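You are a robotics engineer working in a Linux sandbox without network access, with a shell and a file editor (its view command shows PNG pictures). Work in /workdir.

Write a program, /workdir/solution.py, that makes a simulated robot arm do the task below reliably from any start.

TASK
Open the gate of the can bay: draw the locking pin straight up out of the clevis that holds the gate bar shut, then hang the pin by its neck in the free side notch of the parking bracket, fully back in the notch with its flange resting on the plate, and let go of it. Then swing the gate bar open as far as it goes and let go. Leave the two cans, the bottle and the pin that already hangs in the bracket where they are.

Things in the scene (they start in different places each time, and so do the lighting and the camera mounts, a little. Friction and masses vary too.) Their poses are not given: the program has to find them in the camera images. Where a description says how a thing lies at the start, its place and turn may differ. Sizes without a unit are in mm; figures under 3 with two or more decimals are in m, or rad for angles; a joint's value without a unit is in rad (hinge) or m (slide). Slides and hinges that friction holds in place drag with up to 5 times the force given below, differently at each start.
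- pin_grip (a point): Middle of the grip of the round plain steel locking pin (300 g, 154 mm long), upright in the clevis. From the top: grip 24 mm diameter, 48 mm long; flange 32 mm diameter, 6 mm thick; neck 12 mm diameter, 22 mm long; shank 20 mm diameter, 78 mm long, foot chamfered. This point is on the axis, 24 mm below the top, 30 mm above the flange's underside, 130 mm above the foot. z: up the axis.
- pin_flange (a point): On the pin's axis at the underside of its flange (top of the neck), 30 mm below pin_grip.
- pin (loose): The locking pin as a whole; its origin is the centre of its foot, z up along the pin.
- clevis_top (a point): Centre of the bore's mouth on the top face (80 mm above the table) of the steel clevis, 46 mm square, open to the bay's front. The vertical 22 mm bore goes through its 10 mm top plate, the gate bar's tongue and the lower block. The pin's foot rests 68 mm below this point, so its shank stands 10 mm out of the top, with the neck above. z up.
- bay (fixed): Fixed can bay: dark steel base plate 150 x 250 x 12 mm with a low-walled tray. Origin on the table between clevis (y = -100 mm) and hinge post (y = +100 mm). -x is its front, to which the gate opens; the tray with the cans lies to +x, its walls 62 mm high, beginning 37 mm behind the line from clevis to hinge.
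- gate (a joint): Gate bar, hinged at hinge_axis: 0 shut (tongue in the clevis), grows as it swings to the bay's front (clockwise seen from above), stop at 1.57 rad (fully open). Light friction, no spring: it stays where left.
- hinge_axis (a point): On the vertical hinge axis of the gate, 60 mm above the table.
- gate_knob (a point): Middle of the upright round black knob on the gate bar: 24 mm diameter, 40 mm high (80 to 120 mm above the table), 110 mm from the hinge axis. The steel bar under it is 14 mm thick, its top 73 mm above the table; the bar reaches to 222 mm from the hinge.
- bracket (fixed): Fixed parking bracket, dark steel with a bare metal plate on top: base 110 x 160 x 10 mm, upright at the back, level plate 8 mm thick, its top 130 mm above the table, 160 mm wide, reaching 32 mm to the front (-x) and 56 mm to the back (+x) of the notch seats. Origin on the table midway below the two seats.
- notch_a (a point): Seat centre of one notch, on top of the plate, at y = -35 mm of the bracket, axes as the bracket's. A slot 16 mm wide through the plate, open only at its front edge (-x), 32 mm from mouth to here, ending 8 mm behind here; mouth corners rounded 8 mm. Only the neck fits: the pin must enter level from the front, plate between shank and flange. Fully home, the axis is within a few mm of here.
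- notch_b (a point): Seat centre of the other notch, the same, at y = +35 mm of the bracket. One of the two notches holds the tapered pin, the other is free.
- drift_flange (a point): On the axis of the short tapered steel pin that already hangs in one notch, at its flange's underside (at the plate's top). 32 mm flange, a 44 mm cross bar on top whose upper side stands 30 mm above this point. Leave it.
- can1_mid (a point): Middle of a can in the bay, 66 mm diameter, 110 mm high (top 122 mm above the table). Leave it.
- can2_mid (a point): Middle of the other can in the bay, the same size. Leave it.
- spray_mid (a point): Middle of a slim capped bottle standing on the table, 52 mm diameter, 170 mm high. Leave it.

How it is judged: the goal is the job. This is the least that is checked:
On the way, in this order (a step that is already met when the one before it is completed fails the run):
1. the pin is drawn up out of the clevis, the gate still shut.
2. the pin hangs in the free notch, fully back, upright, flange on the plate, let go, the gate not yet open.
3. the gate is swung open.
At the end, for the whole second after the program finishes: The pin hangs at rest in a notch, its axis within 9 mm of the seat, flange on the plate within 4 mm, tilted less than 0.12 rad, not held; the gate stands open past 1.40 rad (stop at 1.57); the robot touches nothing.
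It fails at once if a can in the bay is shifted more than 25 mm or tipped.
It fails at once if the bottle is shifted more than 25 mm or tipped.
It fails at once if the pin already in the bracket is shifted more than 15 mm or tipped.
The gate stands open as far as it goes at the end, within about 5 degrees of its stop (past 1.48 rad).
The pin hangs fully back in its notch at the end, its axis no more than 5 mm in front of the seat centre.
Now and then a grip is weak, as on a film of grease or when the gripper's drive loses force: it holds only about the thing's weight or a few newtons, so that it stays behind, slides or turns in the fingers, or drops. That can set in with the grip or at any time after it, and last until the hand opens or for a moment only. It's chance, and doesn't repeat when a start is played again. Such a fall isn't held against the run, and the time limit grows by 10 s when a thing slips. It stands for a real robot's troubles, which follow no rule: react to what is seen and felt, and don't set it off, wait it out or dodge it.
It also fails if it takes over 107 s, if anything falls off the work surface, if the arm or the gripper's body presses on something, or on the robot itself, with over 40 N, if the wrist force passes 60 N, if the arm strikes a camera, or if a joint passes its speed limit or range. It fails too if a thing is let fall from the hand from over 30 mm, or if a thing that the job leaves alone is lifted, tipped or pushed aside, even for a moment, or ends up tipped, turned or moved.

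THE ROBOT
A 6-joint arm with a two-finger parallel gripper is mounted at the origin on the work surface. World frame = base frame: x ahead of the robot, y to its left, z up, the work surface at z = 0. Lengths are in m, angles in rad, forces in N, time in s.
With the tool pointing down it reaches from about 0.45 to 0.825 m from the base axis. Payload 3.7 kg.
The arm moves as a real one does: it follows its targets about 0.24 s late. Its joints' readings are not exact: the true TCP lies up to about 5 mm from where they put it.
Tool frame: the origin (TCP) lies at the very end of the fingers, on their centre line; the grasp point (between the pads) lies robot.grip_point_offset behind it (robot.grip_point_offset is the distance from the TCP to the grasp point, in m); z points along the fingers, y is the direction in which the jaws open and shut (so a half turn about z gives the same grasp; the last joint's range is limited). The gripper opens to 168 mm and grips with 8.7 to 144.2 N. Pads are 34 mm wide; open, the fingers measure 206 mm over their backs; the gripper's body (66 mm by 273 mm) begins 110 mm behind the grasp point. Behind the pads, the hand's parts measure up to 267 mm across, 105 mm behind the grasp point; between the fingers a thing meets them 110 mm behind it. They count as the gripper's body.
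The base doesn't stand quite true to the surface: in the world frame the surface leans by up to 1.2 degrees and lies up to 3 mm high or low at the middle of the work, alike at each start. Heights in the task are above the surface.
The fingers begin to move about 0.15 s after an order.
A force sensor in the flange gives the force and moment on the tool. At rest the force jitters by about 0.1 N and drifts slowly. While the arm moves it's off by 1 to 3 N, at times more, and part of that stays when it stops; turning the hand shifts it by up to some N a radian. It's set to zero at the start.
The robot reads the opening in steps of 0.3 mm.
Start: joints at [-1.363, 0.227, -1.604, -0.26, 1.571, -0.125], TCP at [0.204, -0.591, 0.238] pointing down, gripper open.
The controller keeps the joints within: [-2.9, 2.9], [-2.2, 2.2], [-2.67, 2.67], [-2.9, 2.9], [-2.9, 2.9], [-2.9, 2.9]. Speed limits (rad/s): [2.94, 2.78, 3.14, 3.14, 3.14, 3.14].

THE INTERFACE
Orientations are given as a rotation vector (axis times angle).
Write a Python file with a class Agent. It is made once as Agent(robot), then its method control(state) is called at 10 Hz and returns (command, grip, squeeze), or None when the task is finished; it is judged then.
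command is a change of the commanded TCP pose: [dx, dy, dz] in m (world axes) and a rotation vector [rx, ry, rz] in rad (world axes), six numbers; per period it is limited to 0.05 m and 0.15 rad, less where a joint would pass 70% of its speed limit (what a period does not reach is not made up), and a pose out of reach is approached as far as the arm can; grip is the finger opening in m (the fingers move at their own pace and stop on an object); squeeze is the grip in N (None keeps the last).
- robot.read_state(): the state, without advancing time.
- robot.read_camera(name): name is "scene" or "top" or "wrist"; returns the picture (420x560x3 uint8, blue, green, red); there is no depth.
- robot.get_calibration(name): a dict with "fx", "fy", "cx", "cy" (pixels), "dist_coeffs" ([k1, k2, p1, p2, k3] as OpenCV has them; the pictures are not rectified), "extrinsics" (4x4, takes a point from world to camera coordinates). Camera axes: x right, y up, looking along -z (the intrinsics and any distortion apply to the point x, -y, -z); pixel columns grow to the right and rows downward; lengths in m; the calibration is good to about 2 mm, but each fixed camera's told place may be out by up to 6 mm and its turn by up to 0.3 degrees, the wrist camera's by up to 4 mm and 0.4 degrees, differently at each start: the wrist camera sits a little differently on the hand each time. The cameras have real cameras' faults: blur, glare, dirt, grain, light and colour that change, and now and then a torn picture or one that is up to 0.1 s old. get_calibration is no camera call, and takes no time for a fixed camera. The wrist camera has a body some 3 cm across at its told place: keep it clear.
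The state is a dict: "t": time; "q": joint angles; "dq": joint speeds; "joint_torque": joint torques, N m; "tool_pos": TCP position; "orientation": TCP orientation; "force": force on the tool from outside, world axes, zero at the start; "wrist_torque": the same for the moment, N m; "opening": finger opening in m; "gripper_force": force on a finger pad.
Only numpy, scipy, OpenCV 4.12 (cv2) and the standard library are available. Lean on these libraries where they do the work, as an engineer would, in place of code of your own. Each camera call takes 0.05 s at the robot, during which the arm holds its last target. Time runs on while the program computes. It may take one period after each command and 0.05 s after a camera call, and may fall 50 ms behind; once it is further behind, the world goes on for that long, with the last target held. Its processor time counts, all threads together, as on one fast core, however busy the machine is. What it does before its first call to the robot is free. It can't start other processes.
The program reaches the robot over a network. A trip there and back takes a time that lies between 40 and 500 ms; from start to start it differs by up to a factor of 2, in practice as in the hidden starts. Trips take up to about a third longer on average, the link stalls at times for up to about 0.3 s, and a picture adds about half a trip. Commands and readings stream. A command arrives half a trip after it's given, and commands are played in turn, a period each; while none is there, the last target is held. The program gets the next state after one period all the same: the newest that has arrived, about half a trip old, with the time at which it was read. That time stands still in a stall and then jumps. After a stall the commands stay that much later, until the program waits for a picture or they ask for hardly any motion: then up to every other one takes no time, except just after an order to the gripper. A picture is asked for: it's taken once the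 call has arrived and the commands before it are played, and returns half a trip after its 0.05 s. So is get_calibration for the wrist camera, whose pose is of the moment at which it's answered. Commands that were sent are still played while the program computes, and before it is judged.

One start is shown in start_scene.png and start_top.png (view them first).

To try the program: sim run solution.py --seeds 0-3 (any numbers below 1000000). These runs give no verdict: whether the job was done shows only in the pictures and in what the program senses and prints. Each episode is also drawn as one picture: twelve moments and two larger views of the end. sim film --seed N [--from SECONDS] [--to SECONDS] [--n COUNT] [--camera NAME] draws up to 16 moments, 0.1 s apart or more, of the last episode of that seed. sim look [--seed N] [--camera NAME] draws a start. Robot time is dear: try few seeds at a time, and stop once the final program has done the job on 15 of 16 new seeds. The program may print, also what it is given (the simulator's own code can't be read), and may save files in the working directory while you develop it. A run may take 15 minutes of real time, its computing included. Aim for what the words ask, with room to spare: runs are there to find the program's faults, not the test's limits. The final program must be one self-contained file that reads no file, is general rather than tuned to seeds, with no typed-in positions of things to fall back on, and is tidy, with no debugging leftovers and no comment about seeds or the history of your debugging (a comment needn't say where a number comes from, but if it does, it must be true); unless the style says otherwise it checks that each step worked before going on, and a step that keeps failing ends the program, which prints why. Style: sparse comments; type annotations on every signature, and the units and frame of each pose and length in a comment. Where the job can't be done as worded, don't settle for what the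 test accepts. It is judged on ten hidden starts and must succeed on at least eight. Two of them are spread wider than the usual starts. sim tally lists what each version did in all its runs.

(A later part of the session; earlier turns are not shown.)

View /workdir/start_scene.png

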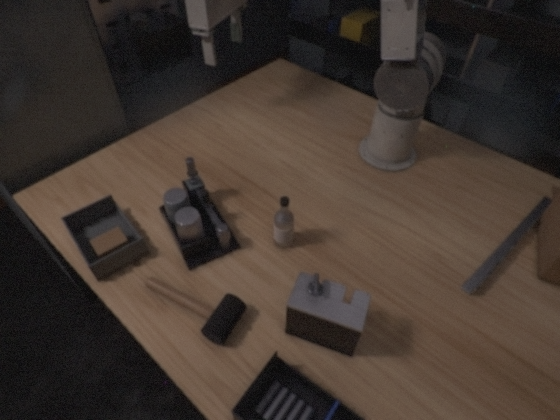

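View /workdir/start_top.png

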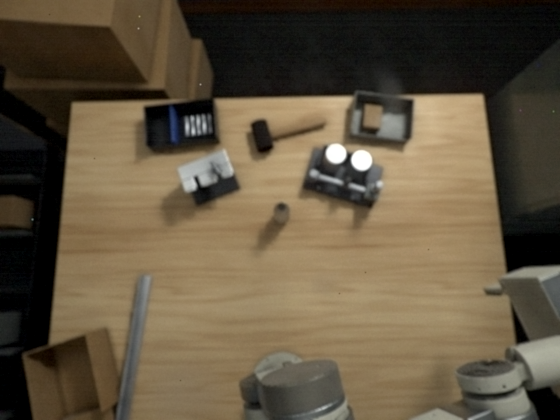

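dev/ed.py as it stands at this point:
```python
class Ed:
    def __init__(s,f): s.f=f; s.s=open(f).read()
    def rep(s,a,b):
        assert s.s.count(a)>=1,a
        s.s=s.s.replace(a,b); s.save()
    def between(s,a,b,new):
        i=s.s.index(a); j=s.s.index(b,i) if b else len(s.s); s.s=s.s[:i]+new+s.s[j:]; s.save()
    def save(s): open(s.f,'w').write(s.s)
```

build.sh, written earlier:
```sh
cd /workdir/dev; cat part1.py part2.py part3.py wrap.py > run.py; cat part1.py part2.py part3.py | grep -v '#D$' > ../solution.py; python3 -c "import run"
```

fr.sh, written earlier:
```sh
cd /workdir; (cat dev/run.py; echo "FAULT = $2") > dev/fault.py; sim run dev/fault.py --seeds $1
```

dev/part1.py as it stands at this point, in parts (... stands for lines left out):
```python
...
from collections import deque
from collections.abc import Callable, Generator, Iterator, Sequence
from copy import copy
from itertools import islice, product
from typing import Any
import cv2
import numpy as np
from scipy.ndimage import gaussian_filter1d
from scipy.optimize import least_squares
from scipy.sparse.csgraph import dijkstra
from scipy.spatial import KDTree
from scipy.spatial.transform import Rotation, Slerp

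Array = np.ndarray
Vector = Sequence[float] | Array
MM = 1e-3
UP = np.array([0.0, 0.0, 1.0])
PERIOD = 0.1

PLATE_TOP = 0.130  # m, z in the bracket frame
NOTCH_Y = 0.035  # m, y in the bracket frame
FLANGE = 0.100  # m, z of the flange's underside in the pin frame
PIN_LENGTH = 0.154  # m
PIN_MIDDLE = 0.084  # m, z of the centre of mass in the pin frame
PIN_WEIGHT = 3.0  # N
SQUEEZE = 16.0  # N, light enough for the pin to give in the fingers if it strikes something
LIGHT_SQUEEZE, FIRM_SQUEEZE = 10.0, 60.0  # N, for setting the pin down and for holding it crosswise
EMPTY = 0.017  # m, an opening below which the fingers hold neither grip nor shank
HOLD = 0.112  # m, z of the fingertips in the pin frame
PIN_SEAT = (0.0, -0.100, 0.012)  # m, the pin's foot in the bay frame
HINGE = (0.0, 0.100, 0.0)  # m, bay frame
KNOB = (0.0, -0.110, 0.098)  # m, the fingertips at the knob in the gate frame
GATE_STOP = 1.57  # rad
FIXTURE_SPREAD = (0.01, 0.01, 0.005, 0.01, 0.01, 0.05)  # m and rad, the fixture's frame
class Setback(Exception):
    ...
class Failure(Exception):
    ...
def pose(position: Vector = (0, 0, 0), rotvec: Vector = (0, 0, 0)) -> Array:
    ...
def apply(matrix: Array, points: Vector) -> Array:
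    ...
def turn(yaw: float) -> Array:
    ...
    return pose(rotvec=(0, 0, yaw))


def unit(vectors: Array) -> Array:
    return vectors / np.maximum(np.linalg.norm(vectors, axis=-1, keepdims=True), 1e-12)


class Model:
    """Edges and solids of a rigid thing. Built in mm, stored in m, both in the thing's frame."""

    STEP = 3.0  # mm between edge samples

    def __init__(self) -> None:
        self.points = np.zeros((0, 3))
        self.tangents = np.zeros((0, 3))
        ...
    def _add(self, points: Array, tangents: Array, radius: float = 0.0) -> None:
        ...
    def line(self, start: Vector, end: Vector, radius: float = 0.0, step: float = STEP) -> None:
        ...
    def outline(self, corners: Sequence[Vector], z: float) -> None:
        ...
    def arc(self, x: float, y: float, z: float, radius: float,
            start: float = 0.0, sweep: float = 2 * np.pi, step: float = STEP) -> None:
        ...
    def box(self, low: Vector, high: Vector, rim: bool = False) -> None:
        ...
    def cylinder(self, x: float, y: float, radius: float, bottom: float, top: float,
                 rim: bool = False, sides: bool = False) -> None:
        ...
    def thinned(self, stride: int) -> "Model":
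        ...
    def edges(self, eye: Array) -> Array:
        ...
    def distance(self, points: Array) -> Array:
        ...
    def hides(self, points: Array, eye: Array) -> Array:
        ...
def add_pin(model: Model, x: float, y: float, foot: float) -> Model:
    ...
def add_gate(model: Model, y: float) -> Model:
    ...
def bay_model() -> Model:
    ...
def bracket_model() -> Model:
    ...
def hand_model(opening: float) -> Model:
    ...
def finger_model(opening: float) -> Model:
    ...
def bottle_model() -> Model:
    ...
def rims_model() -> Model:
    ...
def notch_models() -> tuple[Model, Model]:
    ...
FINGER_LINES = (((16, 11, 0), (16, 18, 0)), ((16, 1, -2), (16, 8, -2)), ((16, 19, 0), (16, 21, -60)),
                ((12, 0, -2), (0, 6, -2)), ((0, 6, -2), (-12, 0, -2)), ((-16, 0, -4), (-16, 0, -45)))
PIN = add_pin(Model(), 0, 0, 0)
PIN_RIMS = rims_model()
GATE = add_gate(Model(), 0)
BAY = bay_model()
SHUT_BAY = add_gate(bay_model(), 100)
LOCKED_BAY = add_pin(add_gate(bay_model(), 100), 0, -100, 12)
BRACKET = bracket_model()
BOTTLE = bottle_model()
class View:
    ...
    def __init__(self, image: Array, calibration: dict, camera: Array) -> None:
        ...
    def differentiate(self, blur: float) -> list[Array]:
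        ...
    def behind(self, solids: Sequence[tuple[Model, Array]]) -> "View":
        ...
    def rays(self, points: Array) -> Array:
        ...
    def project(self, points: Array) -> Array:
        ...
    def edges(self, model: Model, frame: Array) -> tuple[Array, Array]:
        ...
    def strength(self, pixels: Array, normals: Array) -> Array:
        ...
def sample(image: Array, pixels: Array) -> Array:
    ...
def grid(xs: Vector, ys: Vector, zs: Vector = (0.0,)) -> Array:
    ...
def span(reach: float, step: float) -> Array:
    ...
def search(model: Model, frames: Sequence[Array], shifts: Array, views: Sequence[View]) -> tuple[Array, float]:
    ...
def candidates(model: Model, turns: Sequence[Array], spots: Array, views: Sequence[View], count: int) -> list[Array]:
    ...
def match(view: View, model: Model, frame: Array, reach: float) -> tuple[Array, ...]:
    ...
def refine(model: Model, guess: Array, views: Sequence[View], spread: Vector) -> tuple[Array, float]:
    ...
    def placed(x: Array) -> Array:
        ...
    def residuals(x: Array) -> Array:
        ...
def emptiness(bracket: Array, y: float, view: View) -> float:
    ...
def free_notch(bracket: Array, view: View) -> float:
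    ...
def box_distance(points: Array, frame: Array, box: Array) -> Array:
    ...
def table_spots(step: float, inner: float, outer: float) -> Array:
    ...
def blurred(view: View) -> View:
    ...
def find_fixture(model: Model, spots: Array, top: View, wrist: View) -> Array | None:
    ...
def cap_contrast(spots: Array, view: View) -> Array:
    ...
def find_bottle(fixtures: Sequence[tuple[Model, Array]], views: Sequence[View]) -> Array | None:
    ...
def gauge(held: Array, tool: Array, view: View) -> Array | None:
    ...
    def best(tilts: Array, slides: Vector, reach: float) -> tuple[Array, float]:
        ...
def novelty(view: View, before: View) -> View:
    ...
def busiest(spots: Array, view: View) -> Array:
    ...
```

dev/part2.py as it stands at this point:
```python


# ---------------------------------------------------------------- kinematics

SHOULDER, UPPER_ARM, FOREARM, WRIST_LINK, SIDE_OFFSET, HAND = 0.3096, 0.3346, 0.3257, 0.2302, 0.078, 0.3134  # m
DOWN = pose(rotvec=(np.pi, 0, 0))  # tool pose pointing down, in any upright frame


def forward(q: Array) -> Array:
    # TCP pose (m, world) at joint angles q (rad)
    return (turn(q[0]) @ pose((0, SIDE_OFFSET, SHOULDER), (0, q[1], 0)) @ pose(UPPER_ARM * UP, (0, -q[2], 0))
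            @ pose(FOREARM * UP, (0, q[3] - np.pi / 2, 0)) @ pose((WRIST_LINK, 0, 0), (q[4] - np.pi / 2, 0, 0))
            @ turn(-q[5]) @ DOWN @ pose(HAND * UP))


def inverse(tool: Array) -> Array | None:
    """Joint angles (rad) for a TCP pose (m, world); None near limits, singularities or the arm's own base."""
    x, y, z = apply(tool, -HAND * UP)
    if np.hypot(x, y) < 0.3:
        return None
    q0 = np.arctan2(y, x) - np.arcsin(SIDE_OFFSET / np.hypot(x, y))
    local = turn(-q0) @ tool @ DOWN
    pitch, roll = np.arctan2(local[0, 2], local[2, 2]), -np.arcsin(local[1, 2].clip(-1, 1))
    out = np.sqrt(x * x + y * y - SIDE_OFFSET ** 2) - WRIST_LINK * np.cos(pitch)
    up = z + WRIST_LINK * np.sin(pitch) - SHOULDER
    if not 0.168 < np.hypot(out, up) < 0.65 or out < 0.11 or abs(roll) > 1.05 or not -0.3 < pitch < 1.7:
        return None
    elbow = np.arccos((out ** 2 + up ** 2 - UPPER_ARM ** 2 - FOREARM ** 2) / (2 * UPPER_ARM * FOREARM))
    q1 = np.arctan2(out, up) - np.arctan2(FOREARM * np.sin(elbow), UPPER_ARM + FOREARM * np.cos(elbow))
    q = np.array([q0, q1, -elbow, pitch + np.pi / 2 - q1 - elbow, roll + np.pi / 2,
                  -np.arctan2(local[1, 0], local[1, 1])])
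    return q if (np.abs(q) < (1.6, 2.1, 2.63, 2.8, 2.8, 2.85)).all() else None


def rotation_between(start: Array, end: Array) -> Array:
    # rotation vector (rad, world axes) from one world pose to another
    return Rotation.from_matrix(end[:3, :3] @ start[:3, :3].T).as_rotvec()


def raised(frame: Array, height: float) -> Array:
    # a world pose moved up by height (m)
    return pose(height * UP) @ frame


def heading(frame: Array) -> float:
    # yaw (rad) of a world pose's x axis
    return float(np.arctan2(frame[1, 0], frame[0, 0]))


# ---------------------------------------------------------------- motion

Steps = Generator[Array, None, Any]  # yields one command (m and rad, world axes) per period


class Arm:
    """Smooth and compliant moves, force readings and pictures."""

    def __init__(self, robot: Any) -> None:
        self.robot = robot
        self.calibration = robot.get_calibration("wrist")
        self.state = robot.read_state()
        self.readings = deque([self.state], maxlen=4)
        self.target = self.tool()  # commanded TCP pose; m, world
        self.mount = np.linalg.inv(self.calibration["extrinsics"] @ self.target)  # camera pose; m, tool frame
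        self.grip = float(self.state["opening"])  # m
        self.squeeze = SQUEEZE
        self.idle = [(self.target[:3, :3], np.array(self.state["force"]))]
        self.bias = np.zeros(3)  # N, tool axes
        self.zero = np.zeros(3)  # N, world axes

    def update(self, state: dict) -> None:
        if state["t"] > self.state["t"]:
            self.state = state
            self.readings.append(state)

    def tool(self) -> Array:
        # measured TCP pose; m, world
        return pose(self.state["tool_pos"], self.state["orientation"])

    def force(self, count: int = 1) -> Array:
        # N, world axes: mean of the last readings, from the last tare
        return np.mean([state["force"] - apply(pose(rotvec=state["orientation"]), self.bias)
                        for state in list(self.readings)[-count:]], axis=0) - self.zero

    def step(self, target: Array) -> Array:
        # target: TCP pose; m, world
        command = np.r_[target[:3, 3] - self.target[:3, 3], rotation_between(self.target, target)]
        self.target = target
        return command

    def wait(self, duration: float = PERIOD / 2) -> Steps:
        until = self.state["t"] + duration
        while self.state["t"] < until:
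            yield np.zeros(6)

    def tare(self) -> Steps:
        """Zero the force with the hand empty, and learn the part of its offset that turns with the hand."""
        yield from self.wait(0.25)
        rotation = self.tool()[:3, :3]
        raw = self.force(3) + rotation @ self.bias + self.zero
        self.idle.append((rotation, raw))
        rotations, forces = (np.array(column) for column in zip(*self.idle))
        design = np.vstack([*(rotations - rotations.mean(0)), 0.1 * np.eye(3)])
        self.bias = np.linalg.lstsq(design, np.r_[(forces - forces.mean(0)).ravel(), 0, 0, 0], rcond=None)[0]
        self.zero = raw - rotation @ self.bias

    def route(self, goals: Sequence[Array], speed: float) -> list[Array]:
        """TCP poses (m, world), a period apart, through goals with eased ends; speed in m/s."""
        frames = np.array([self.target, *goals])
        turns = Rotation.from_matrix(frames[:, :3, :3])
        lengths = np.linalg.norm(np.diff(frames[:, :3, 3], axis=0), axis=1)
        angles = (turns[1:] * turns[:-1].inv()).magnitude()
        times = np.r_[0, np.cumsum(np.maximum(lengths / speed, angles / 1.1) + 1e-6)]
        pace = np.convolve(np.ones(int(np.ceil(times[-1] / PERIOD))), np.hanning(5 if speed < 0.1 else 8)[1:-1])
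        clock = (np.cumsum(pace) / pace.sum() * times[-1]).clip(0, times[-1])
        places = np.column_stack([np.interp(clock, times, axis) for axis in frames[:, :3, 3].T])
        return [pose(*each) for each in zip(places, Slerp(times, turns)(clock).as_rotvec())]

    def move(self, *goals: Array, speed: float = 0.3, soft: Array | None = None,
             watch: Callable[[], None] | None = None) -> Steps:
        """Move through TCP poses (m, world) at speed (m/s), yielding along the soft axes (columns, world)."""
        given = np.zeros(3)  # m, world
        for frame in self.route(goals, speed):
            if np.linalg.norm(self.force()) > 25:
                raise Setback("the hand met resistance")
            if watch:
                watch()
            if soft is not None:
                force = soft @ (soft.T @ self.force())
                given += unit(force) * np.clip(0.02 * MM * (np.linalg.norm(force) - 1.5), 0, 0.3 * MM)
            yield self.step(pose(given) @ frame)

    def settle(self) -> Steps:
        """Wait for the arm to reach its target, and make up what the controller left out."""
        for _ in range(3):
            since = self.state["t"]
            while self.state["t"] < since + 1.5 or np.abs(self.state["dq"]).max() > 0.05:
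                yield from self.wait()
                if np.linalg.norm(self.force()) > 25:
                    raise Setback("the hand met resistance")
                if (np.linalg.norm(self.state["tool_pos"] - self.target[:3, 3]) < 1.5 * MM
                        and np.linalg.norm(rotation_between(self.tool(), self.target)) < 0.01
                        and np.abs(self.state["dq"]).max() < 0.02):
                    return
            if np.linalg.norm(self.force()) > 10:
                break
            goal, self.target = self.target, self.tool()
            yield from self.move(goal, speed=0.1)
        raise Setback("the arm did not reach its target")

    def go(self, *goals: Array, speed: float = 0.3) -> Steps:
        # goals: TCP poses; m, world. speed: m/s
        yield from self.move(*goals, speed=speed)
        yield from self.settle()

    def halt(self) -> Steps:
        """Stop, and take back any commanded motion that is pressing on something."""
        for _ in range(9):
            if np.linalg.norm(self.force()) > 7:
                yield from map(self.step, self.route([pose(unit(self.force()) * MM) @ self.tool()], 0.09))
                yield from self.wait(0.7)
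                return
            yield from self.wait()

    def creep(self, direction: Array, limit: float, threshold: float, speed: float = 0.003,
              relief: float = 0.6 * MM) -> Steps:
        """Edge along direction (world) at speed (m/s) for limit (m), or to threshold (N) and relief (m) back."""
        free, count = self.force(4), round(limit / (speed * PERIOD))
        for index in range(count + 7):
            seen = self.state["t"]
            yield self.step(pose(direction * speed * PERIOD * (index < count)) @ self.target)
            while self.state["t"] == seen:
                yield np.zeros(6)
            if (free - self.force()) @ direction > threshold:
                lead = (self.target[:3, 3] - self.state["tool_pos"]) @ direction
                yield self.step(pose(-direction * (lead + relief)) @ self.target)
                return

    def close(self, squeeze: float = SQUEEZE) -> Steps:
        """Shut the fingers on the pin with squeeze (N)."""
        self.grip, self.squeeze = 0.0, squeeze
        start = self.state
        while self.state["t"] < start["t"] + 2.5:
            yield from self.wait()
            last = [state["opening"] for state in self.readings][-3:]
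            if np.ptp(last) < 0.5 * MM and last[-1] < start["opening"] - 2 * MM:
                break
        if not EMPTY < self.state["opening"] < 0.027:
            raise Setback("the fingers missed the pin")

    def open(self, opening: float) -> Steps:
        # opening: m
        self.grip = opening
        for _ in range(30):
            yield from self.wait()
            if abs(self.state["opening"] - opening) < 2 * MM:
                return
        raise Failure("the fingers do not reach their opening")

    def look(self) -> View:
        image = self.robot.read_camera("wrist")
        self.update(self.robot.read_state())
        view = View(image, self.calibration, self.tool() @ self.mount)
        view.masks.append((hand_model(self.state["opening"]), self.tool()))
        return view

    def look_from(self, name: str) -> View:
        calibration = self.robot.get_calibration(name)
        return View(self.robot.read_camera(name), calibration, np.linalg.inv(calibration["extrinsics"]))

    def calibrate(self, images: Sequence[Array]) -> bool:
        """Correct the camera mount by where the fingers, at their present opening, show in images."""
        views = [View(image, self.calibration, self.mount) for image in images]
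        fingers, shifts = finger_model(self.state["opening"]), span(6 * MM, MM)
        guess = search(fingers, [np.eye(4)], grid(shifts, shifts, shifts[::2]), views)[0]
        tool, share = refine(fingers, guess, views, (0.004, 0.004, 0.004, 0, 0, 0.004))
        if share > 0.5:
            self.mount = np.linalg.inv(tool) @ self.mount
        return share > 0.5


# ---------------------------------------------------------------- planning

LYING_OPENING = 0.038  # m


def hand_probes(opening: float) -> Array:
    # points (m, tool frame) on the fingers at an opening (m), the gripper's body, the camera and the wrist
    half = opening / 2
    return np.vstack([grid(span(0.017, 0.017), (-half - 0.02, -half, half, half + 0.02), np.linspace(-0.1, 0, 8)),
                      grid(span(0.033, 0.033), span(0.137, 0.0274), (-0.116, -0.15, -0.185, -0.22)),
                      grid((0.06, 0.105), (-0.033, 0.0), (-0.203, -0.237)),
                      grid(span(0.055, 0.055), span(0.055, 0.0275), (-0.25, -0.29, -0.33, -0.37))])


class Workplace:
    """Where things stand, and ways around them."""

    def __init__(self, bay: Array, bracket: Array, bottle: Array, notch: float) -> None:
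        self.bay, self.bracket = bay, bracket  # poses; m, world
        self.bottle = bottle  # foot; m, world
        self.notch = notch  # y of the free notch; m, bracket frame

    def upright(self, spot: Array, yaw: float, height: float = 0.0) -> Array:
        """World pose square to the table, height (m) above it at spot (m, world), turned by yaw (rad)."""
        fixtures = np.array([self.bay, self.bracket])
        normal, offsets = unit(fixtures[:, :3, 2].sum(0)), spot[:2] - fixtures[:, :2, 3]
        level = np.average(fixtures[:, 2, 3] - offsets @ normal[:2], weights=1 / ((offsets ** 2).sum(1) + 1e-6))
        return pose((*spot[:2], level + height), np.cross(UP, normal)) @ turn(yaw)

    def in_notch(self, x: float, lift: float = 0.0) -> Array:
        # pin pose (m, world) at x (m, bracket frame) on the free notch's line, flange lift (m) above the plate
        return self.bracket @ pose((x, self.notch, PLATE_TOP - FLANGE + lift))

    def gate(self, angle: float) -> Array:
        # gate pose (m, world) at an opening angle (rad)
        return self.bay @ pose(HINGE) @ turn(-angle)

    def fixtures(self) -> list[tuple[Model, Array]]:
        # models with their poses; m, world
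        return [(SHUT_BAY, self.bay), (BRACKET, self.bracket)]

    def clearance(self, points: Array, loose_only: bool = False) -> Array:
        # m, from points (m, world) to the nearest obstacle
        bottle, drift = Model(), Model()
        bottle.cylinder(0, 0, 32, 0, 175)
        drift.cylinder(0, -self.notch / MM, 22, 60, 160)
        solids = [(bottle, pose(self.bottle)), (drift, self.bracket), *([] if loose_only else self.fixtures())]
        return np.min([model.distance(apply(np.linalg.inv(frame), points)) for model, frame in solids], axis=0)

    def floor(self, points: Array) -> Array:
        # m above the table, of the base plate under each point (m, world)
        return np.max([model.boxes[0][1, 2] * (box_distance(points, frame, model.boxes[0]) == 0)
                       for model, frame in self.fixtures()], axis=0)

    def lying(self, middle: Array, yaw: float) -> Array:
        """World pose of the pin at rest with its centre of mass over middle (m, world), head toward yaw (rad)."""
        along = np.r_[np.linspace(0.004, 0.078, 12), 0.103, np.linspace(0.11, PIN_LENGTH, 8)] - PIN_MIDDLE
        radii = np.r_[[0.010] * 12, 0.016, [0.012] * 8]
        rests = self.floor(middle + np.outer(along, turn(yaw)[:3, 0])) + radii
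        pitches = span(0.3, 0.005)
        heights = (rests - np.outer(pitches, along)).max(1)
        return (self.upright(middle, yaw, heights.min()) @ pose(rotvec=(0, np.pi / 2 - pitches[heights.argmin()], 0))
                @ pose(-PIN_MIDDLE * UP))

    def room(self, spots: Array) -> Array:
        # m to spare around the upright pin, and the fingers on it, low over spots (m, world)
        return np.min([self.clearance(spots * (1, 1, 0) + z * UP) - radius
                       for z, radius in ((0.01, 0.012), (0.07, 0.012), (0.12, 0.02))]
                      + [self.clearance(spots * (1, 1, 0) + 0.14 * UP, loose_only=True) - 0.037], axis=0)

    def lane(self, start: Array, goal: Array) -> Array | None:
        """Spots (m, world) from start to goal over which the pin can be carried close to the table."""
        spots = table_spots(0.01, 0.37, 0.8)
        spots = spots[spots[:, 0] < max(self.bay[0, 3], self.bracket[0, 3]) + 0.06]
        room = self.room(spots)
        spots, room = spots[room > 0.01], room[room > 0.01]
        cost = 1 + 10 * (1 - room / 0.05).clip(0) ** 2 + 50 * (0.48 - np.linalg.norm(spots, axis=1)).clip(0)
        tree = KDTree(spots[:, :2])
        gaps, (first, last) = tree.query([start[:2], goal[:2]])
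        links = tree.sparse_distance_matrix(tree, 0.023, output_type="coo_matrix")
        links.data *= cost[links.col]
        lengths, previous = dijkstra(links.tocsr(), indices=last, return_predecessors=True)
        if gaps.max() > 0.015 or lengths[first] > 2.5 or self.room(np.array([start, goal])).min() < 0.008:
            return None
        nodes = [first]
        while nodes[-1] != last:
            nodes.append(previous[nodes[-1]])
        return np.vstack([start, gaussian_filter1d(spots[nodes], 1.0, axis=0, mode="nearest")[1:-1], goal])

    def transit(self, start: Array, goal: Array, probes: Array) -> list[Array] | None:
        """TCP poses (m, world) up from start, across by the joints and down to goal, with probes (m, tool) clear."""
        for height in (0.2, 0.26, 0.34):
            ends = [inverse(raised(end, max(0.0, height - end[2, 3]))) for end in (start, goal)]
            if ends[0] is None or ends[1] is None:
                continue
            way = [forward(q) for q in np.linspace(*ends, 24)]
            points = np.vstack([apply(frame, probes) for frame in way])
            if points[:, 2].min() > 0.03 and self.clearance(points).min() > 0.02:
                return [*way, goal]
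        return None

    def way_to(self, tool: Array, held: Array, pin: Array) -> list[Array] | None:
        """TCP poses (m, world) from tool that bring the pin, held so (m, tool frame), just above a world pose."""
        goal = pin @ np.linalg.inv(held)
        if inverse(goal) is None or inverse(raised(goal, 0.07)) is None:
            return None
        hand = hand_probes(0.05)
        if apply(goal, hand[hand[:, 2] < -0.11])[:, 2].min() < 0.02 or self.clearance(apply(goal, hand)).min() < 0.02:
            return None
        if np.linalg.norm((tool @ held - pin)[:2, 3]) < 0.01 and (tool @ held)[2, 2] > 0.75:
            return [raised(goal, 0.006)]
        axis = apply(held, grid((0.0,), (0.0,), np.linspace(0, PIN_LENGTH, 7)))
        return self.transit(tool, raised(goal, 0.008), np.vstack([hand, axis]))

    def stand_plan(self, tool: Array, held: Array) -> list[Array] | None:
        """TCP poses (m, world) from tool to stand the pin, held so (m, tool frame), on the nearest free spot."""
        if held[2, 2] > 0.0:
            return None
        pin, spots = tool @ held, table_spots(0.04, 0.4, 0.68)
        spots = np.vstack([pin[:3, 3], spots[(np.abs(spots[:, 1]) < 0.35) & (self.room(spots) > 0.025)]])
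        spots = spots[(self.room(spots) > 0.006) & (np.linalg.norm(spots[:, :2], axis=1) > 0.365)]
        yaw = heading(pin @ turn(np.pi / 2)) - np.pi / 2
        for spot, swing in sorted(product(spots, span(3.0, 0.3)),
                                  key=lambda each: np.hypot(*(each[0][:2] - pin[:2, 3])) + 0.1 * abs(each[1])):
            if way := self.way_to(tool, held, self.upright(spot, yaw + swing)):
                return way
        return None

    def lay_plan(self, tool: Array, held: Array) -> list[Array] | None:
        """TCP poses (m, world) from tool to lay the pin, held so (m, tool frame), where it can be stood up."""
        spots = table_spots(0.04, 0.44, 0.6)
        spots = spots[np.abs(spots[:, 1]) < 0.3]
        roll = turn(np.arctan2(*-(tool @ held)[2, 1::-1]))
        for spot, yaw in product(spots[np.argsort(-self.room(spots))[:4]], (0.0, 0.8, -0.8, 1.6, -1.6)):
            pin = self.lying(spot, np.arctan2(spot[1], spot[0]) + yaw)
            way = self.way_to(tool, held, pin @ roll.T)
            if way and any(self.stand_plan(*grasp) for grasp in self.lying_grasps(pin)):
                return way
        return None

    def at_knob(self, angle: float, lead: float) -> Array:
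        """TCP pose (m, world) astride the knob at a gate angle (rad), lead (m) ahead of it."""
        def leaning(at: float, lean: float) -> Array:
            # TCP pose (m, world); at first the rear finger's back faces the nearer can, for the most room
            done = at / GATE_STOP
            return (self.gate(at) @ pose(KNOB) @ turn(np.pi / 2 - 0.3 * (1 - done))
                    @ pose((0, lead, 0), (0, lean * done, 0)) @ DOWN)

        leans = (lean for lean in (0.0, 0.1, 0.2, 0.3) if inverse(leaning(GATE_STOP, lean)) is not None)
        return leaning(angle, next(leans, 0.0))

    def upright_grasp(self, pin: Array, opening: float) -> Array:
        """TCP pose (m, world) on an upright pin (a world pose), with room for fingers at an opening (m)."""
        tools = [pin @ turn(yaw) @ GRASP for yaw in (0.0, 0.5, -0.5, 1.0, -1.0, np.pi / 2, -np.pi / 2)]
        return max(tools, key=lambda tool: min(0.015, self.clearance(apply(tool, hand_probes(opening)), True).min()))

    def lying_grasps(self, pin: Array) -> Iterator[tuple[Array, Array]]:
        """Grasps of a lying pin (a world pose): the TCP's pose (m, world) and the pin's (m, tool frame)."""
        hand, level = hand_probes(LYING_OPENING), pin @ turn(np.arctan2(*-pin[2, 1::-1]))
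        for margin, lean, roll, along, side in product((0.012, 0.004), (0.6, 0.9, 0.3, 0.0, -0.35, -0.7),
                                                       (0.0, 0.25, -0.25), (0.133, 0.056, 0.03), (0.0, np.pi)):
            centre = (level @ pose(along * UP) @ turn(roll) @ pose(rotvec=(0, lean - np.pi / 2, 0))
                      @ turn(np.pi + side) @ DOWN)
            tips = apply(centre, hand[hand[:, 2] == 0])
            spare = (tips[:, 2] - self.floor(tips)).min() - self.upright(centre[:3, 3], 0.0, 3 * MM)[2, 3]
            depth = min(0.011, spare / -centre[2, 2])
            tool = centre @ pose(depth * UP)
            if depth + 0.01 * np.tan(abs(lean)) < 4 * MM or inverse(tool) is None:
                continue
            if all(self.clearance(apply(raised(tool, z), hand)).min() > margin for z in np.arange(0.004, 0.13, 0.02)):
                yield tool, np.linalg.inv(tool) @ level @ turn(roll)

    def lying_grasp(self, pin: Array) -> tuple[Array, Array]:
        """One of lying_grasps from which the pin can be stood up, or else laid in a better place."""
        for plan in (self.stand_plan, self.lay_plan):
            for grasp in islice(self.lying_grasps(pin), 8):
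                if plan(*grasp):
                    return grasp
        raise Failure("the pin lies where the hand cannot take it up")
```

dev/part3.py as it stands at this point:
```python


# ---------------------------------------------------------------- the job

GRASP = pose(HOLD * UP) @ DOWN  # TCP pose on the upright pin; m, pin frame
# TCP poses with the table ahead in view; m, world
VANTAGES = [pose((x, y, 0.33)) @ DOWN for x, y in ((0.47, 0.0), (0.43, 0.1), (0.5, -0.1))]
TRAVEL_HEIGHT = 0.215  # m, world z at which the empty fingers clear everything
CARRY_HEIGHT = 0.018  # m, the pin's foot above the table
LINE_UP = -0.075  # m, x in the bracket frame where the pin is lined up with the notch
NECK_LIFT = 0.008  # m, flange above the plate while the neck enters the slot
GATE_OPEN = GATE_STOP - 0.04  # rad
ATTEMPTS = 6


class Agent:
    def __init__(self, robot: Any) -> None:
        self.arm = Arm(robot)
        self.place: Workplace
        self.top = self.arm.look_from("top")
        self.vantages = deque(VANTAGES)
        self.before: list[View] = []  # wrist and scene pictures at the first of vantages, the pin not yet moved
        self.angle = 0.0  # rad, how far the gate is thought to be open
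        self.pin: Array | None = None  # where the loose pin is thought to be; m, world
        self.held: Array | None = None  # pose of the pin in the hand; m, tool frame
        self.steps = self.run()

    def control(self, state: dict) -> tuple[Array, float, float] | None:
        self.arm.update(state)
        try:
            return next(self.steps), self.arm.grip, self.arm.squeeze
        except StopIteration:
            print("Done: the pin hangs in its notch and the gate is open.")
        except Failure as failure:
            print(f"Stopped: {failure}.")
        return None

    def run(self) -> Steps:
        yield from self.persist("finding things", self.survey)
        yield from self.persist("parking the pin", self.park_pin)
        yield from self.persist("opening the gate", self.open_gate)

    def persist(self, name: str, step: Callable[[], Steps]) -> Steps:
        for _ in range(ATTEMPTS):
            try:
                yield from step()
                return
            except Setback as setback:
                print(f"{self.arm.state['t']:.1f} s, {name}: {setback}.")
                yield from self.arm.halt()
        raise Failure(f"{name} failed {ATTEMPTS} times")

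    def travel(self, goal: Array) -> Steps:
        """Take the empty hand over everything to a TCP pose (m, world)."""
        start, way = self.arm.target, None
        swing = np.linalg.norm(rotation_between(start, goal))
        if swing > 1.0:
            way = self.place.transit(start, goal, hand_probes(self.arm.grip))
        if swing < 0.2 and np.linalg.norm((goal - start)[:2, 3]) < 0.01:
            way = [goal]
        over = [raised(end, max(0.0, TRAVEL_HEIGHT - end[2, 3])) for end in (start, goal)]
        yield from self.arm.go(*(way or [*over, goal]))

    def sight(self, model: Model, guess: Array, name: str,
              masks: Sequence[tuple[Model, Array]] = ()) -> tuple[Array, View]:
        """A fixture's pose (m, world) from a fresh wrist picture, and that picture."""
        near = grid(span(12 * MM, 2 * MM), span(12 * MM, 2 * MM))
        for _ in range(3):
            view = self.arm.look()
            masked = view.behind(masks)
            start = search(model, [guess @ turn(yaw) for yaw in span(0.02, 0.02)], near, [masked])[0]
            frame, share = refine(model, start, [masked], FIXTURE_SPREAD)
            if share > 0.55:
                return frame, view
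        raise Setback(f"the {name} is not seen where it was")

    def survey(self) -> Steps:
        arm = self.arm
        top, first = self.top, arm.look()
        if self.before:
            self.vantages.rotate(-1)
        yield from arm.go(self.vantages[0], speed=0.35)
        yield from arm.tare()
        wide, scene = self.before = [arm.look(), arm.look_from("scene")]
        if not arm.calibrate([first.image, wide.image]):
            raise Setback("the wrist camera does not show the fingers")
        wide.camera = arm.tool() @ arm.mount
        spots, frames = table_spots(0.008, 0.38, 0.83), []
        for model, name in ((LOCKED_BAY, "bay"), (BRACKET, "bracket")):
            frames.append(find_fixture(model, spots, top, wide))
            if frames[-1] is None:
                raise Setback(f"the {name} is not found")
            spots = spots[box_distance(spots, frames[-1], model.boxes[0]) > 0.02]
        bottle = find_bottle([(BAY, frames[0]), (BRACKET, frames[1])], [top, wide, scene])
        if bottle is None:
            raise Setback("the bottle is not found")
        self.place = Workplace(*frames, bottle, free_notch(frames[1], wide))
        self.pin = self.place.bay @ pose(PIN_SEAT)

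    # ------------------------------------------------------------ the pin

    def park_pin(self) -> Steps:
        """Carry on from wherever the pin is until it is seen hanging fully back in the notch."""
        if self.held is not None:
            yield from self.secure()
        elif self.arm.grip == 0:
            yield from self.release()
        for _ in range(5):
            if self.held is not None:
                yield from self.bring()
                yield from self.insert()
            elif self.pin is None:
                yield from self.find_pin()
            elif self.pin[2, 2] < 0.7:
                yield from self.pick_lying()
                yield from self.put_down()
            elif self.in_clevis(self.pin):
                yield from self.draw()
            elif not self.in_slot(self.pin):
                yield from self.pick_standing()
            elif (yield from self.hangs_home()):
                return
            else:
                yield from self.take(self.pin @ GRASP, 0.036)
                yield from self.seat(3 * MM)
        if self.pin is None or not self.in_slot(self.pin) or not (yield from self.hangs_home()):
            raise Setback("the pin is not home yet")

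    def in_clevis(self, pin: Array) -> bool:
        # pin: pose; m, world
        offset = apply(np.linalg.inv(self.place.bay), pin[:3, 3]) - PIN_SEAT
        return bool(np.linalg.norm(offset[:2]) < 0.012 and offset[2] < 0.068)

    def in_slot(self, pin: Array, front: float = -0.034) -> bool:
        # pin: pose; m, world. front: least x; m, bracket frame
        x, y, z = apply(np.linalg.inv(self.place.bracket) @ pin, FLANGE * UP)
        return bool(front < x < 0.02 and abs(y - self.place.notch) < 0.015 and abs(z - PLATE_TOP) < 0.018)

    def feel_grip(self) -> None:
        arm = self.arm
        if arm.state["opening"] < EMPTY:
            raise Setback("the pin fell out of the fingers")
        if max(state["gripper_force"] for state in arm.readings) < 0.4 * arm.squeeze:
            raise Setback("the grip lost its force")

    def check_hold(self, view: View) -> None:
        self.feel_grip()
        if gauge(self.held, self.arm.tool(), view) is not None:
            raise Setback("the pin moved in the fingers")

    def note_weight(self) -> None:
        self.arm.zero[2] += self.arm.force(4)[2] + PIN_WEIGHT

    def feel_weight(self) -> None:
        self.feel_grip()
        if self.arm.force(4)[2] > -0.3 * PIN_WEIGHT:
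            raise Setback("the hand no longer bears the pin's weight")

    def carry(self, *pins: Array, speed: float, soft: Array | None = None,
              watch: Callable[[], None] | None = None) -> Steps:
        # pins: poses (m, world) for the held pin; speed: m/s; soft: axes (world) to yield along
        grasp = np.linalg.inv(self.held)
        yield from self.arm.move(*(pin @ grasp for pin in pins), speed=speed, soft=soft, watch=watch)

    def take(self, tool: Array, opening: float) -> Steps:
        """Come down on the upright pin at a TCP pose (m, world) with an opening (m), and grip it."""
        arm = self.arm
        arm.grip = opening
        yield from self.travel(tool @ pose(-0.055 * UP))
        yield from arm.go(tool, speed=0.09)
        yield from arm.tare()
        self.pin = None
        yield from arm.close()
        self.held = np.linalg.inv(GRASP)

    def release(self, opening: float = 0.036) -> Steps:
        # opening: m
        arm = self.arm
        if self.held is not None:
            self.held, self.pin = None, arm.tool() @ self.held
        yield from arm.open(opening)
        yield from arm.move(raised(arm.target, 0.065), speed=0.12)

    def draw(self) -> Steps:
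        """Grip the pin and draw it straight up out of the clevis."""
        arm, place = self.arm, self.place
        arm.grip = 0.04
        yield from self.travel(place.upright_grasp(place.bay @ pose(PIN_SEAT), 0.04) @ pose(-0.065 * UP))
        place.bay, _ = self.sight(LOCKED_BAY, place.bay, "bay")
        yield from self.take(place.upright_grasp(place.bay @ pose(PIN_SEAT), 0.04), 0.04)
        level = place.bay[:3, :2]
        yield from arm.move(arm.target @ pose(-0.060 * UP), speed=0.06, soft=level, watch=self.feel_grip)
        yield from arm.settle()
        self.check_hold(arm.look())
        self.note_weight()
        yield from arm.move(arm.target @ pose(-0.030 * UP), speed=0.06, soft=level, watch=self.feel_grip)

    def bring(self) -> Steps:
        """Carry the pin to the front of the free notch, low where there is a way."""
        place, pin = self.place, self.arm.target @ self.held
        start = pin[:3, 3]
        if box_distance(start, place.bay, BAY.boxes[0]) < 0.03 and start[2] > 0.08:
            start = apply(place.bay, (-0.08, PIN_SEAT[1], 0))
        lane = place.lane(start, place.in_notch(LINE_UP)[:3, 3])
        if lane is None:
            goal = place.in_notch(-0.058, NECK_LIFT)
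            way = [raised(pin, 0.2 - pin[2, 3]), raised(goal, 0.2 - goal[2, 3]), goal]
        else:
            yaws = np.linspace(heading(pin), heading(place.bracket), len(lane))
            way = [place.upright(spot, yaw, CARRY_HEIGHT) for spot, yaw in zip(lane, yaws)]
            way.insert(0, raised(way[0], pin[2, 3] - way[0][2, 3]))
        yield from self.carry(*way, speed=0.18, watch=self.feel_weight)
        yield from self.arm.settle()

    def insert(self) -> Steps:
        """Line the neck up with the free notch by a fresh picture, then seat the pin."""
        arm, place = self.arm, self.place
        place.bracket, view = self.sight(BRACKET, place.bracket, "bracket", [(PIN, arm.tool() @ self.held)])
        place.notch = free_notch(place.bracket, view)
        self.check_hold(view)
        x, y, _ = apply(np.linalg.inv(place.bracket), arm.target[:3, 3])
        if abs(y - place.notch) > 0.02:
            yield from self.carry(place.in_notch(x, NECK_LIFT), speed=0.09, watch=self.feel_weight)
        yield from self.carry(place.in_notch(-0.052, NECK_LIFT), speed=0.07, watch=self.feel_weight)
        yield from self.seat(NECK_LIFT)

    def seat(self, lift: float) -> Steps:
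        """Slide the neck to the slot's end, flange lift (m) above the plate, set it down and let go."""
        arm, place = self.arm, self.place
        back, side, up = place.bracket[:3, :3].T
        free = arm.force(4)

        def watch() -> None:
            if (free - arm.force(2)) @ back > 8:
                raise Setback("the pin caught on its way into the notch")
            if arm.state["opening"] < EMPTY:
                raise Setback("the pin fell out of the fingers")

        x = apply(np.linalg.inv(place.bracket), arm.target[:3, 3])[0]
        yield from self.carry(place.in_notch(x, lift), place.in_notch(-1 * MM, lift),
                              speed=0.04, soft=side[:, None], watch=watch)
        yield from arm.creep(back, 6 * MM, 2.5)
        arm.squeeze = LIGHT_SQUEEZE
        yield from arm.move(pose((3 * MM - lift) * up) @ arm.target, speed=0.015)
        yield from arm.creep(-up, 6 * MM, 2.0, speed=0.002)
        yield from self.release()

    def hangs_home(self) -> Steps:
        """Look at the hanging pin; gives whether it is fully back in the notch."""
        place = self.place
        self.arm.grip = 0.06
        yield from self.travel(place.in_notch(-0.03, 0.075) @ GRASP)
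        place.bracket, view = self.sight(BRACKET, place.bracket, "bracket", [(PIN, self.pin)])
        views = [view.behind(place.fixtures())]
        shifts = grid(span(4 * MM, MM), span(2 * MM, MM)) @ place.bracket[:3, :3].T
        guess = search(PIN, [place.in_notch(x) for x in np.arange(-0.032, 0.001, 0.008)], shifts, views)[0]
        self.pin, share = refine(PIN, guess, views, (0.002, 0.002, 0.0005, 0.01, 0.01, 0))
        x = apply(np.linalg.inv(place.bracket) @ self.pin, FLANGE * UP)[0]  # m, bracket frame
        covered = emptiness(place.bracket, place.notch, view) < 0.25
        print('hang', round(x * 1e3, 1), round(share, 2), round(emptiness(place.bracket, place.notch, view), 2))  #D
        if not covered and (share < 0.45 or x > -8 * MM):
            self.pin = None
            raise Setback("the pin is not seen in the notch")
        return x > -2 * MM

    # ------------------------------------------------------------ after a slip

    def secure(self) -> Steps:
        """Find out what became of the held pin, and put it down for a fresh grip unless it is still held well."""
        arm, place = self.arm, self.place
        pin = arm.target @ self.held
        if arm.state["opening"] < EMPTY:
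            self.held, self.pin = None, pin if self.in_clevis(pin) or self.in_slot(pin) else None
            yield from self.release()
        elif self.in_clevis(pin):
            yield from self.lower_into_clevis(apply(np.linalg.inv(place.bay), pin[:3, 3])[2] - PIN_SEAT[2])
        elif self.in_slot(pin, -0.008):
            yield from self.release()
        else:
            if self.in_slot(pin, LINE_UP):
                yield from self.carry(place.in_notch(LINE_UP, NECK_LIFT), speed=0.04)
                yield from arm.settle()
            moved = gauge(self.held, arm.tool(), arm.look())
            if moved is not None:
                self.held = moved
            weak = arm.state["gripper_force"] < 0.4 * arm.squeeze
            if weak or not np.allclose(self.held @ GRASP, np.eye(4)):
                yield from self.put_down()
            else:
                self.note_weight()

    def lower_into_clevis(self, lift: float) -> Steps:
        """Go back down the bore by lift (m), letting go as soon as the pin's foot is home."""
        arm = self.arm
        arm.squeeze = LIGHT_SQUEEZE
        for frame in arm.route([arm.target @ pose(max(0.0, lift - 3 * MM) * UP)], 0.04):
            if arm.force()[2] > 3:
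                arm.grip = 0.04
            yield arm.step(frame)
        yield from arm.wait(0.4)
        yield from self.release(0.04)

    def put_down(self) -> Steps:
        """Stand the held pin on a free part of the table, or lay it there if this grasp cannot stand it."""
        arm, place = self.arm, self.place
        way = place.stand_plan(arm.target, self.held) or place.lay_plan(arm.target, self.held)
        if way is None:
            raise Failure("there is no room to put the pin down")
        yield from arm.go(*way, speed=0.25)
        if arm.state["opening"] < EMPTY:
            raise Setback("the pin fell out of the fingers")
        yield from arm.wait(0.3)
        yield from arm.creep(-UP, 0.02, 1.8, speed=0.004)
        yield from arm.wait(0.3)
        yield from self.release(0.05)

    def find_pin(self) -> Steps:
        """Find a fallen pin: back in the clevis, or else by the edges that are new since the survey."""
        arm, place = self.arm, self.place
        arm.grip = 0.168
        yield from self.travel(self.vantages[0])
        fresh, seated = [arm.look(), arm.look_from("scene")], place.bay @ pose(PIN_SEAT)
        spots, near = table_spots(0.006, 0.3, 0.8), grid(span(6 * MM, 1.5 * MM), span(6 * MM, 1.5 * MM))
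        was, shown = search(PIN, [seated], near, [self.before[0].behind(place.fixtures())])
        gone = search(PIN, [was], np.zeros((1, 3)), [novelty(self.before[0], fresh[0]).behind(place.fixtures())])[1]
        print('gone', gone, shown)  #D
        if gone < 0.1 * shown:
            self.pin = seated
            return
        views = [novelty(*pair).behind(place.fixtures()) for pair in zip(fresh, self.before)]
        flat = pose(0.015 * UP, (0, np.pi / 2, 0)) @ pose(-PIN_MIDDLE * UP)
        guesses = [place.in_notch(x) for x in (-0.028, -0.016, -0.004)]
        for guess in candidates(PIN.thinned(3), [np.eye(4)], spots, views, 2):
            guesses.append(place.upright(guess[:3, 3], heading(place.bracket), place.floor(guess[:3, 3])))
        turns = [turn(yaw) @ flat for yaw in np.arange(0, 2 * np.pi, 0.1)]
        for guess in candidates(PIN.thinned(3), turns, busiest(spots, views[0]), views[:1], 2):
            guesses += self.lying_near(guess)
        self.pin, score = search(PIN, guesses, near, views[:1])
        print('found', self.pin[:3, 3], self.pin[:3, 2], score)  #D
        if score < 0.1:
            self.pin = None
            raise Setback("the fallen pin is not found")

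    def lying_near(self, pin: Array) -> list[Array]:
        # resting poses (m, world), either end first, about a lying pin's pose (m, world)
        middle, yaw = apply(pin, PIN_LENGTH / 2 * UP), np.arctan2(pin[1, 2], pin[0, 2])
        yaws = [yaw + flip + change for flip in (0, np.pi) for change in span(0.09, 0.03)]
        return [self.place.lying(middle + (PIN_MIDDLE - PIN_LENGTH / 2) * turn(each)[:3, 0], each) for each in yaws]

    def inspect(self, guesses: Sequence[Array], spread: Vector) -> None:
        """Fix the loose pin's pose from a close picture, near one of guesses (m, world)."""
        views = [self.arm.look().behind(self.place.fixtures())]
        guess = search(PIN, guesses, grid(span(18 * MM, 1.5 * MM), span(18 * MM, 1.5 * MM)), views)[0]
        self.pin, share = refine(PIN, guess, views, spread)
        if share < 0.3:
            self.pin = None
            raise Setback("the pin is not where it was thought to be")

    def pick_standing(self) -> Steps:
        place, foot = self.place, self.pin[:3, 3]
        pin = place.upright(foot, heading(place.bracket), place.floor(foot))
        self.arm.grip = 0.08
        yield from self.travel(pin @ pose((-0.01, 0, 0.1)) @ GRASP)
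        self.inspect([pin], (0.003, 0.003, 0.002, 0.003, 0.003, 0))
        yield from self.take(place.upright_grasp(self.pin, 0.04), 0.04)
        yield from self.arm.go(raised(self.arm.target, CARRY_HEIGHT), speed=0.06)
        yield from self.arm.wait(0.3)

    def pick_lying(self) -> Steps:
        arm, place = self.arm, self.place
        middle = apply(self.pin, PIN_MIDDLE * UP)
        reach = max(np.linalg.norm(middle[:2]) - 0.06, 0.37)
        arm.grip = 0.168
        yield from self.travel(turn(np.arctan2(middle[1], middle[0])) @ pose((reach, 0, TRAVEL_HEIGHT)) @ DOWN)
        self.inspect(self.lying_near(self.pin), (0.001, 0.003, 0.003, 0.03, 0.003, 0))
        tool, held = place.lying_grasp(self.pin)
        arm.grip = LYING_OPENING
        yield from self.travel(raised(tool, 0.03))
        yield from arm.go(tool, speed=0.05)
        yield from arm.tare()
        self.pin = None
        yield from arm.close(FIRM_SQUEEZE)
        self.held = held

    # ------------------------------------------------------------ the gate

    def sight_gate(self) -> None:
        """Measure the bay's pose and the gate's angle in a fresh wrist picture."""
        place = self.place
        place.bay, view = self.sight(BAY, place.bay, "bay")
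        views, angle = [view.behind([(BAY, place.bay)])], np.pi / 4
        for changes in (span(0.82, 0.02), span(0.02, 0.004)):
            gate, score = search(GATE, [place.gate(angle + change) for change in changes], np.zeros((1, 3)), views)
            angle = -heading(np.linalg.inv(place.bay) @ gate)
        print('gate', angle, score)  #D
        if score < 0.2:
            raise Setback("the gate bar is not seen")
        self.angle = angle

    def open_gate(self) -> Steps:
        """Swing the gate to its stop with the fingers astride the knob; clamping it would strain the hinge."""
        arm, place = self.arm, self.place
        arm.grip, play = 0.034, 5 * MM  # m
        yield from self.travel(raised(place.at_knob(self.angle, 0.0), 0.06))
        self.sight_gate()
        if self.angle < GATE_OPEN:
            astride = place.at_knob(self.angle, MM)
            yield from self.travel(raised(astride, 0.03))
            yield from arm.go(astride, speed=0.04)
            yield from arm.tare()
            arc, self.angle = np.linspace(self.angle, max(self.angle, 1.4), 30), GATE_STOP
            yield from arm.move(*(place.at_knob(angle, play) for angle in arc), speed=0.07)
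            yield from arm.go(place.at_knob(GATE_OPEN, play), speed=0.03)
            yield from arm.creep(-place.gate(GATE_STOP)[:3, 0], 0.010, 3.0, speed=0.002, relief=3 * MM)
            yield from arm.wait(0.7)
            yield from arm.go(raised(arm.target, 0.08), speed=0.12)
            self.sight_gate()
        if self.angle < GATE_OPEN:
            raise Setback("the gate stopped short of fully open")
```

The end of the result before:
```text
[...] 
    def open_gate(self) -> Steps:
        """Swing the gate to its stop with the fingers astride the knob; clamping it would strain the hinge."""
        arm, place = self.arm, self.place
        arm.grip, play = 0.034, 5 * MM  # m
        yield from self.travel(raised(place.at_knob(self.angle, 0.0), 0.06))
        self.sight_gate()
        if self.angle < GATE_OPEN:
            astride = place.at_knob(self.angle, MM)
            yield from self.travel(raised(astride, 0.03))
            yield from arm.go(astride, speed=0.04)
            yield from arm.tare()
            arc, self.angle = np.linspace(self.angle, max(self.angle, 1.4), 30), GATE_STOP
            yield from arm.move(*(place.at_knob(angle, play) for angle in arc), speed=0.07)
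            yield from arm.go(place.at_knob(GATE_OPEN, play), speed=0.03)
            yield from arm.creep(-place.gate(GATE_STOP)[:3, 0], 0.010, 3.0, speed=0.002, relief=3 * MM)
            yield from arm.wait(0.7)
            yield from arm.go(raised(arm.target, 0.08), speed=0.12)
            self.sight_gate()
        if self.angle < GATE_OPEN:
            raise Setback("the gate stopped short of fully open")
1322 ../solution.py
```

```bash
cd /workdir/dev; python3 - <<'E'
from ed import Ed
e=Ed('part1.py')
e.rep('class Model:\n','# ---------------------------------------------------------------- models (mm, each in its own frame)\n\nclass Model:\n')
e.rep("PERIOD = 0.1\n","PERIOD = 0.1  # s\n")
e=Ed('part2.py')
e.rep("raised(goal, 0.008), np","raised(goal, 0.011), np")
e=Ed('part3.py')
e.between("            yaws = np.linspace(heading(pin)","        yield from self.carry(*way, speed=0.18",'''            yaws = np.linspace(heading(pin), heading(place.bracket), len(lane))
            first = pin[2, 3] - place.upright(start, 0.0)[2, 3]  # m above the table
            heights = np.interp(range(len(lane)), (0, min(7, len(lane) - 1)), (first, CARRY_HEIGHT))
            way = [place.upright(*each) for each in zip(lane, yaws, heights)]
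''')
e.rep("raised(arm.target, 0.065), speed=0.12)","raised(arm.target, max(0.065, 0.195 - arm.target[2, 3])), speed=0.14)")
e.rep('''        yield from arm.go(tool, speed=0.05)
        yield from arm.tare()
''','''        yield from arm.go(raised(tool, 4 * MM), speed=0.05)
        yield from arm.tare()
        yield from arm.creep(-UP, 4 * MM, 3.0, relief=2 * MM)
''')
e.rep("        self.held = held\n","        self.held = np.linalg.inv(arm.target) @ tool @ held\n")
e.rep('''        if self.pin is None or not self.in_slot(self.pin) or not (yield from self.hangs_home()):
            raise Setback("the pin is not home yet")''','''        raise Setback("the pin is still not home")''')
e.rep("for _ in range(5):\n            if self.held","for _ in range(8):\n            if self.held")
e.rep('''near one of guesses (m, world)."""
''','''near one of guesses (m, world)."""
        # spread: how far it may be off; m and rad, pin frame
''')
E
sh build.sh; sh fr.sh 20 "('seat/carry',10,80,.036)";  sh fr.sh 21 "('bring',22,7,.0243)"; sh fr.sh 22 "('draw/move',27,5,.034)"
```

```text
seed 20: ran (62.22 s, 1.57 s of it while the program computed)
  peaks (forces smoothed over 0.04 s; joint_speed as a share of its limit): {'wrist_N': 12.15, 'joint_speed': 0.31}
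  printed:
    dev/logs/220682_27403.pkl
    bottle [0.4927 0.0047 0.    ] 0.82 0.33
    gauge 0.57 0.57 [  2.0999   2.0157 -14.9994]
    gauge 0.6 0.6 [  1.0999  -1.9843 -14.9994]
    INJECT 23.6
    hang -19.0 0.77 0.43
    hang 1.3 0.65 -0.19
    gate 0.001398163397448519 0.6095282660590278
    gate 1.5773981633974499 0.675264259620949
    Done: the pin hangs in its notch and the gate is open.
seed 20 drawn, picture: /workdir/pics/film_20_20.png
1 run
seed 21: ran (59.48 s, 1.88 s of it while the program computed)
  peaks (forces smoothed over 0.04 s; joint_speed as a share of its limit): {'wrist_N': 13.1, 'joint_speed': 0.27}
  printed:
    dev/logs/220725_28620.pkl
    bottle [ 0.508 -0.029  0.   ] 0.78 0.4
    gauge 0.59 0.58 [  1.0999  -1.9843 -14.9994]
    INJECT 16.7
    17.4 s, parking the pin: the grip lost its force.
    gauge 0.24 0.5 [ -5.2979 -21.8583  44.9848]
    gauge 0.56 0.56 [-1. -2. -0.]
    hang 3.6 0.64 -0.12
    gate 0.001398163397448405 0.6153509069372106
    gate 1.5773981633974499 0.6565208152488425
    Done: the pin hangs in its notch and the gate is open.
seed 21 drawn, picture: /workdir/pics/film_21_21.png
1 run
seed 22: ran (63.53 s, 1.71 s of it while the program computed)
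  peaks (forces smoothed over 0.04 s; joint_speed as a share of its limit): {'wrist_N': 10.33, 'joint_speed': 0.29}
  printed:
    dev/logs/220764_29885.pkl
    bottle [0.5753 0.0197 0.    ] 0.72 0.37
    gauge 0.49 0.5 [ 0. -5. -0.]
    INJECT 15.0
    15.4 s, parking the pin: the hand no longer bears the pin's weight.
    gone 0.0 0.5409994978245681
    gauge 0.5 0.5 [  1.0999  -0.9843 -14.9994]
    gauge 0.56 0.55 [-1. -2. -0.]
    hang 2.1 0.54 -0.16
    gate -0.002601836602551675 0.5991674352575231
    gate 1.5813981633974499 0.6304506655092592
    Done: the pin hangs in its notch and the gate is open.
seed 22 drawn, picture: /workdir/pics/film_22_22.png
1 run
```

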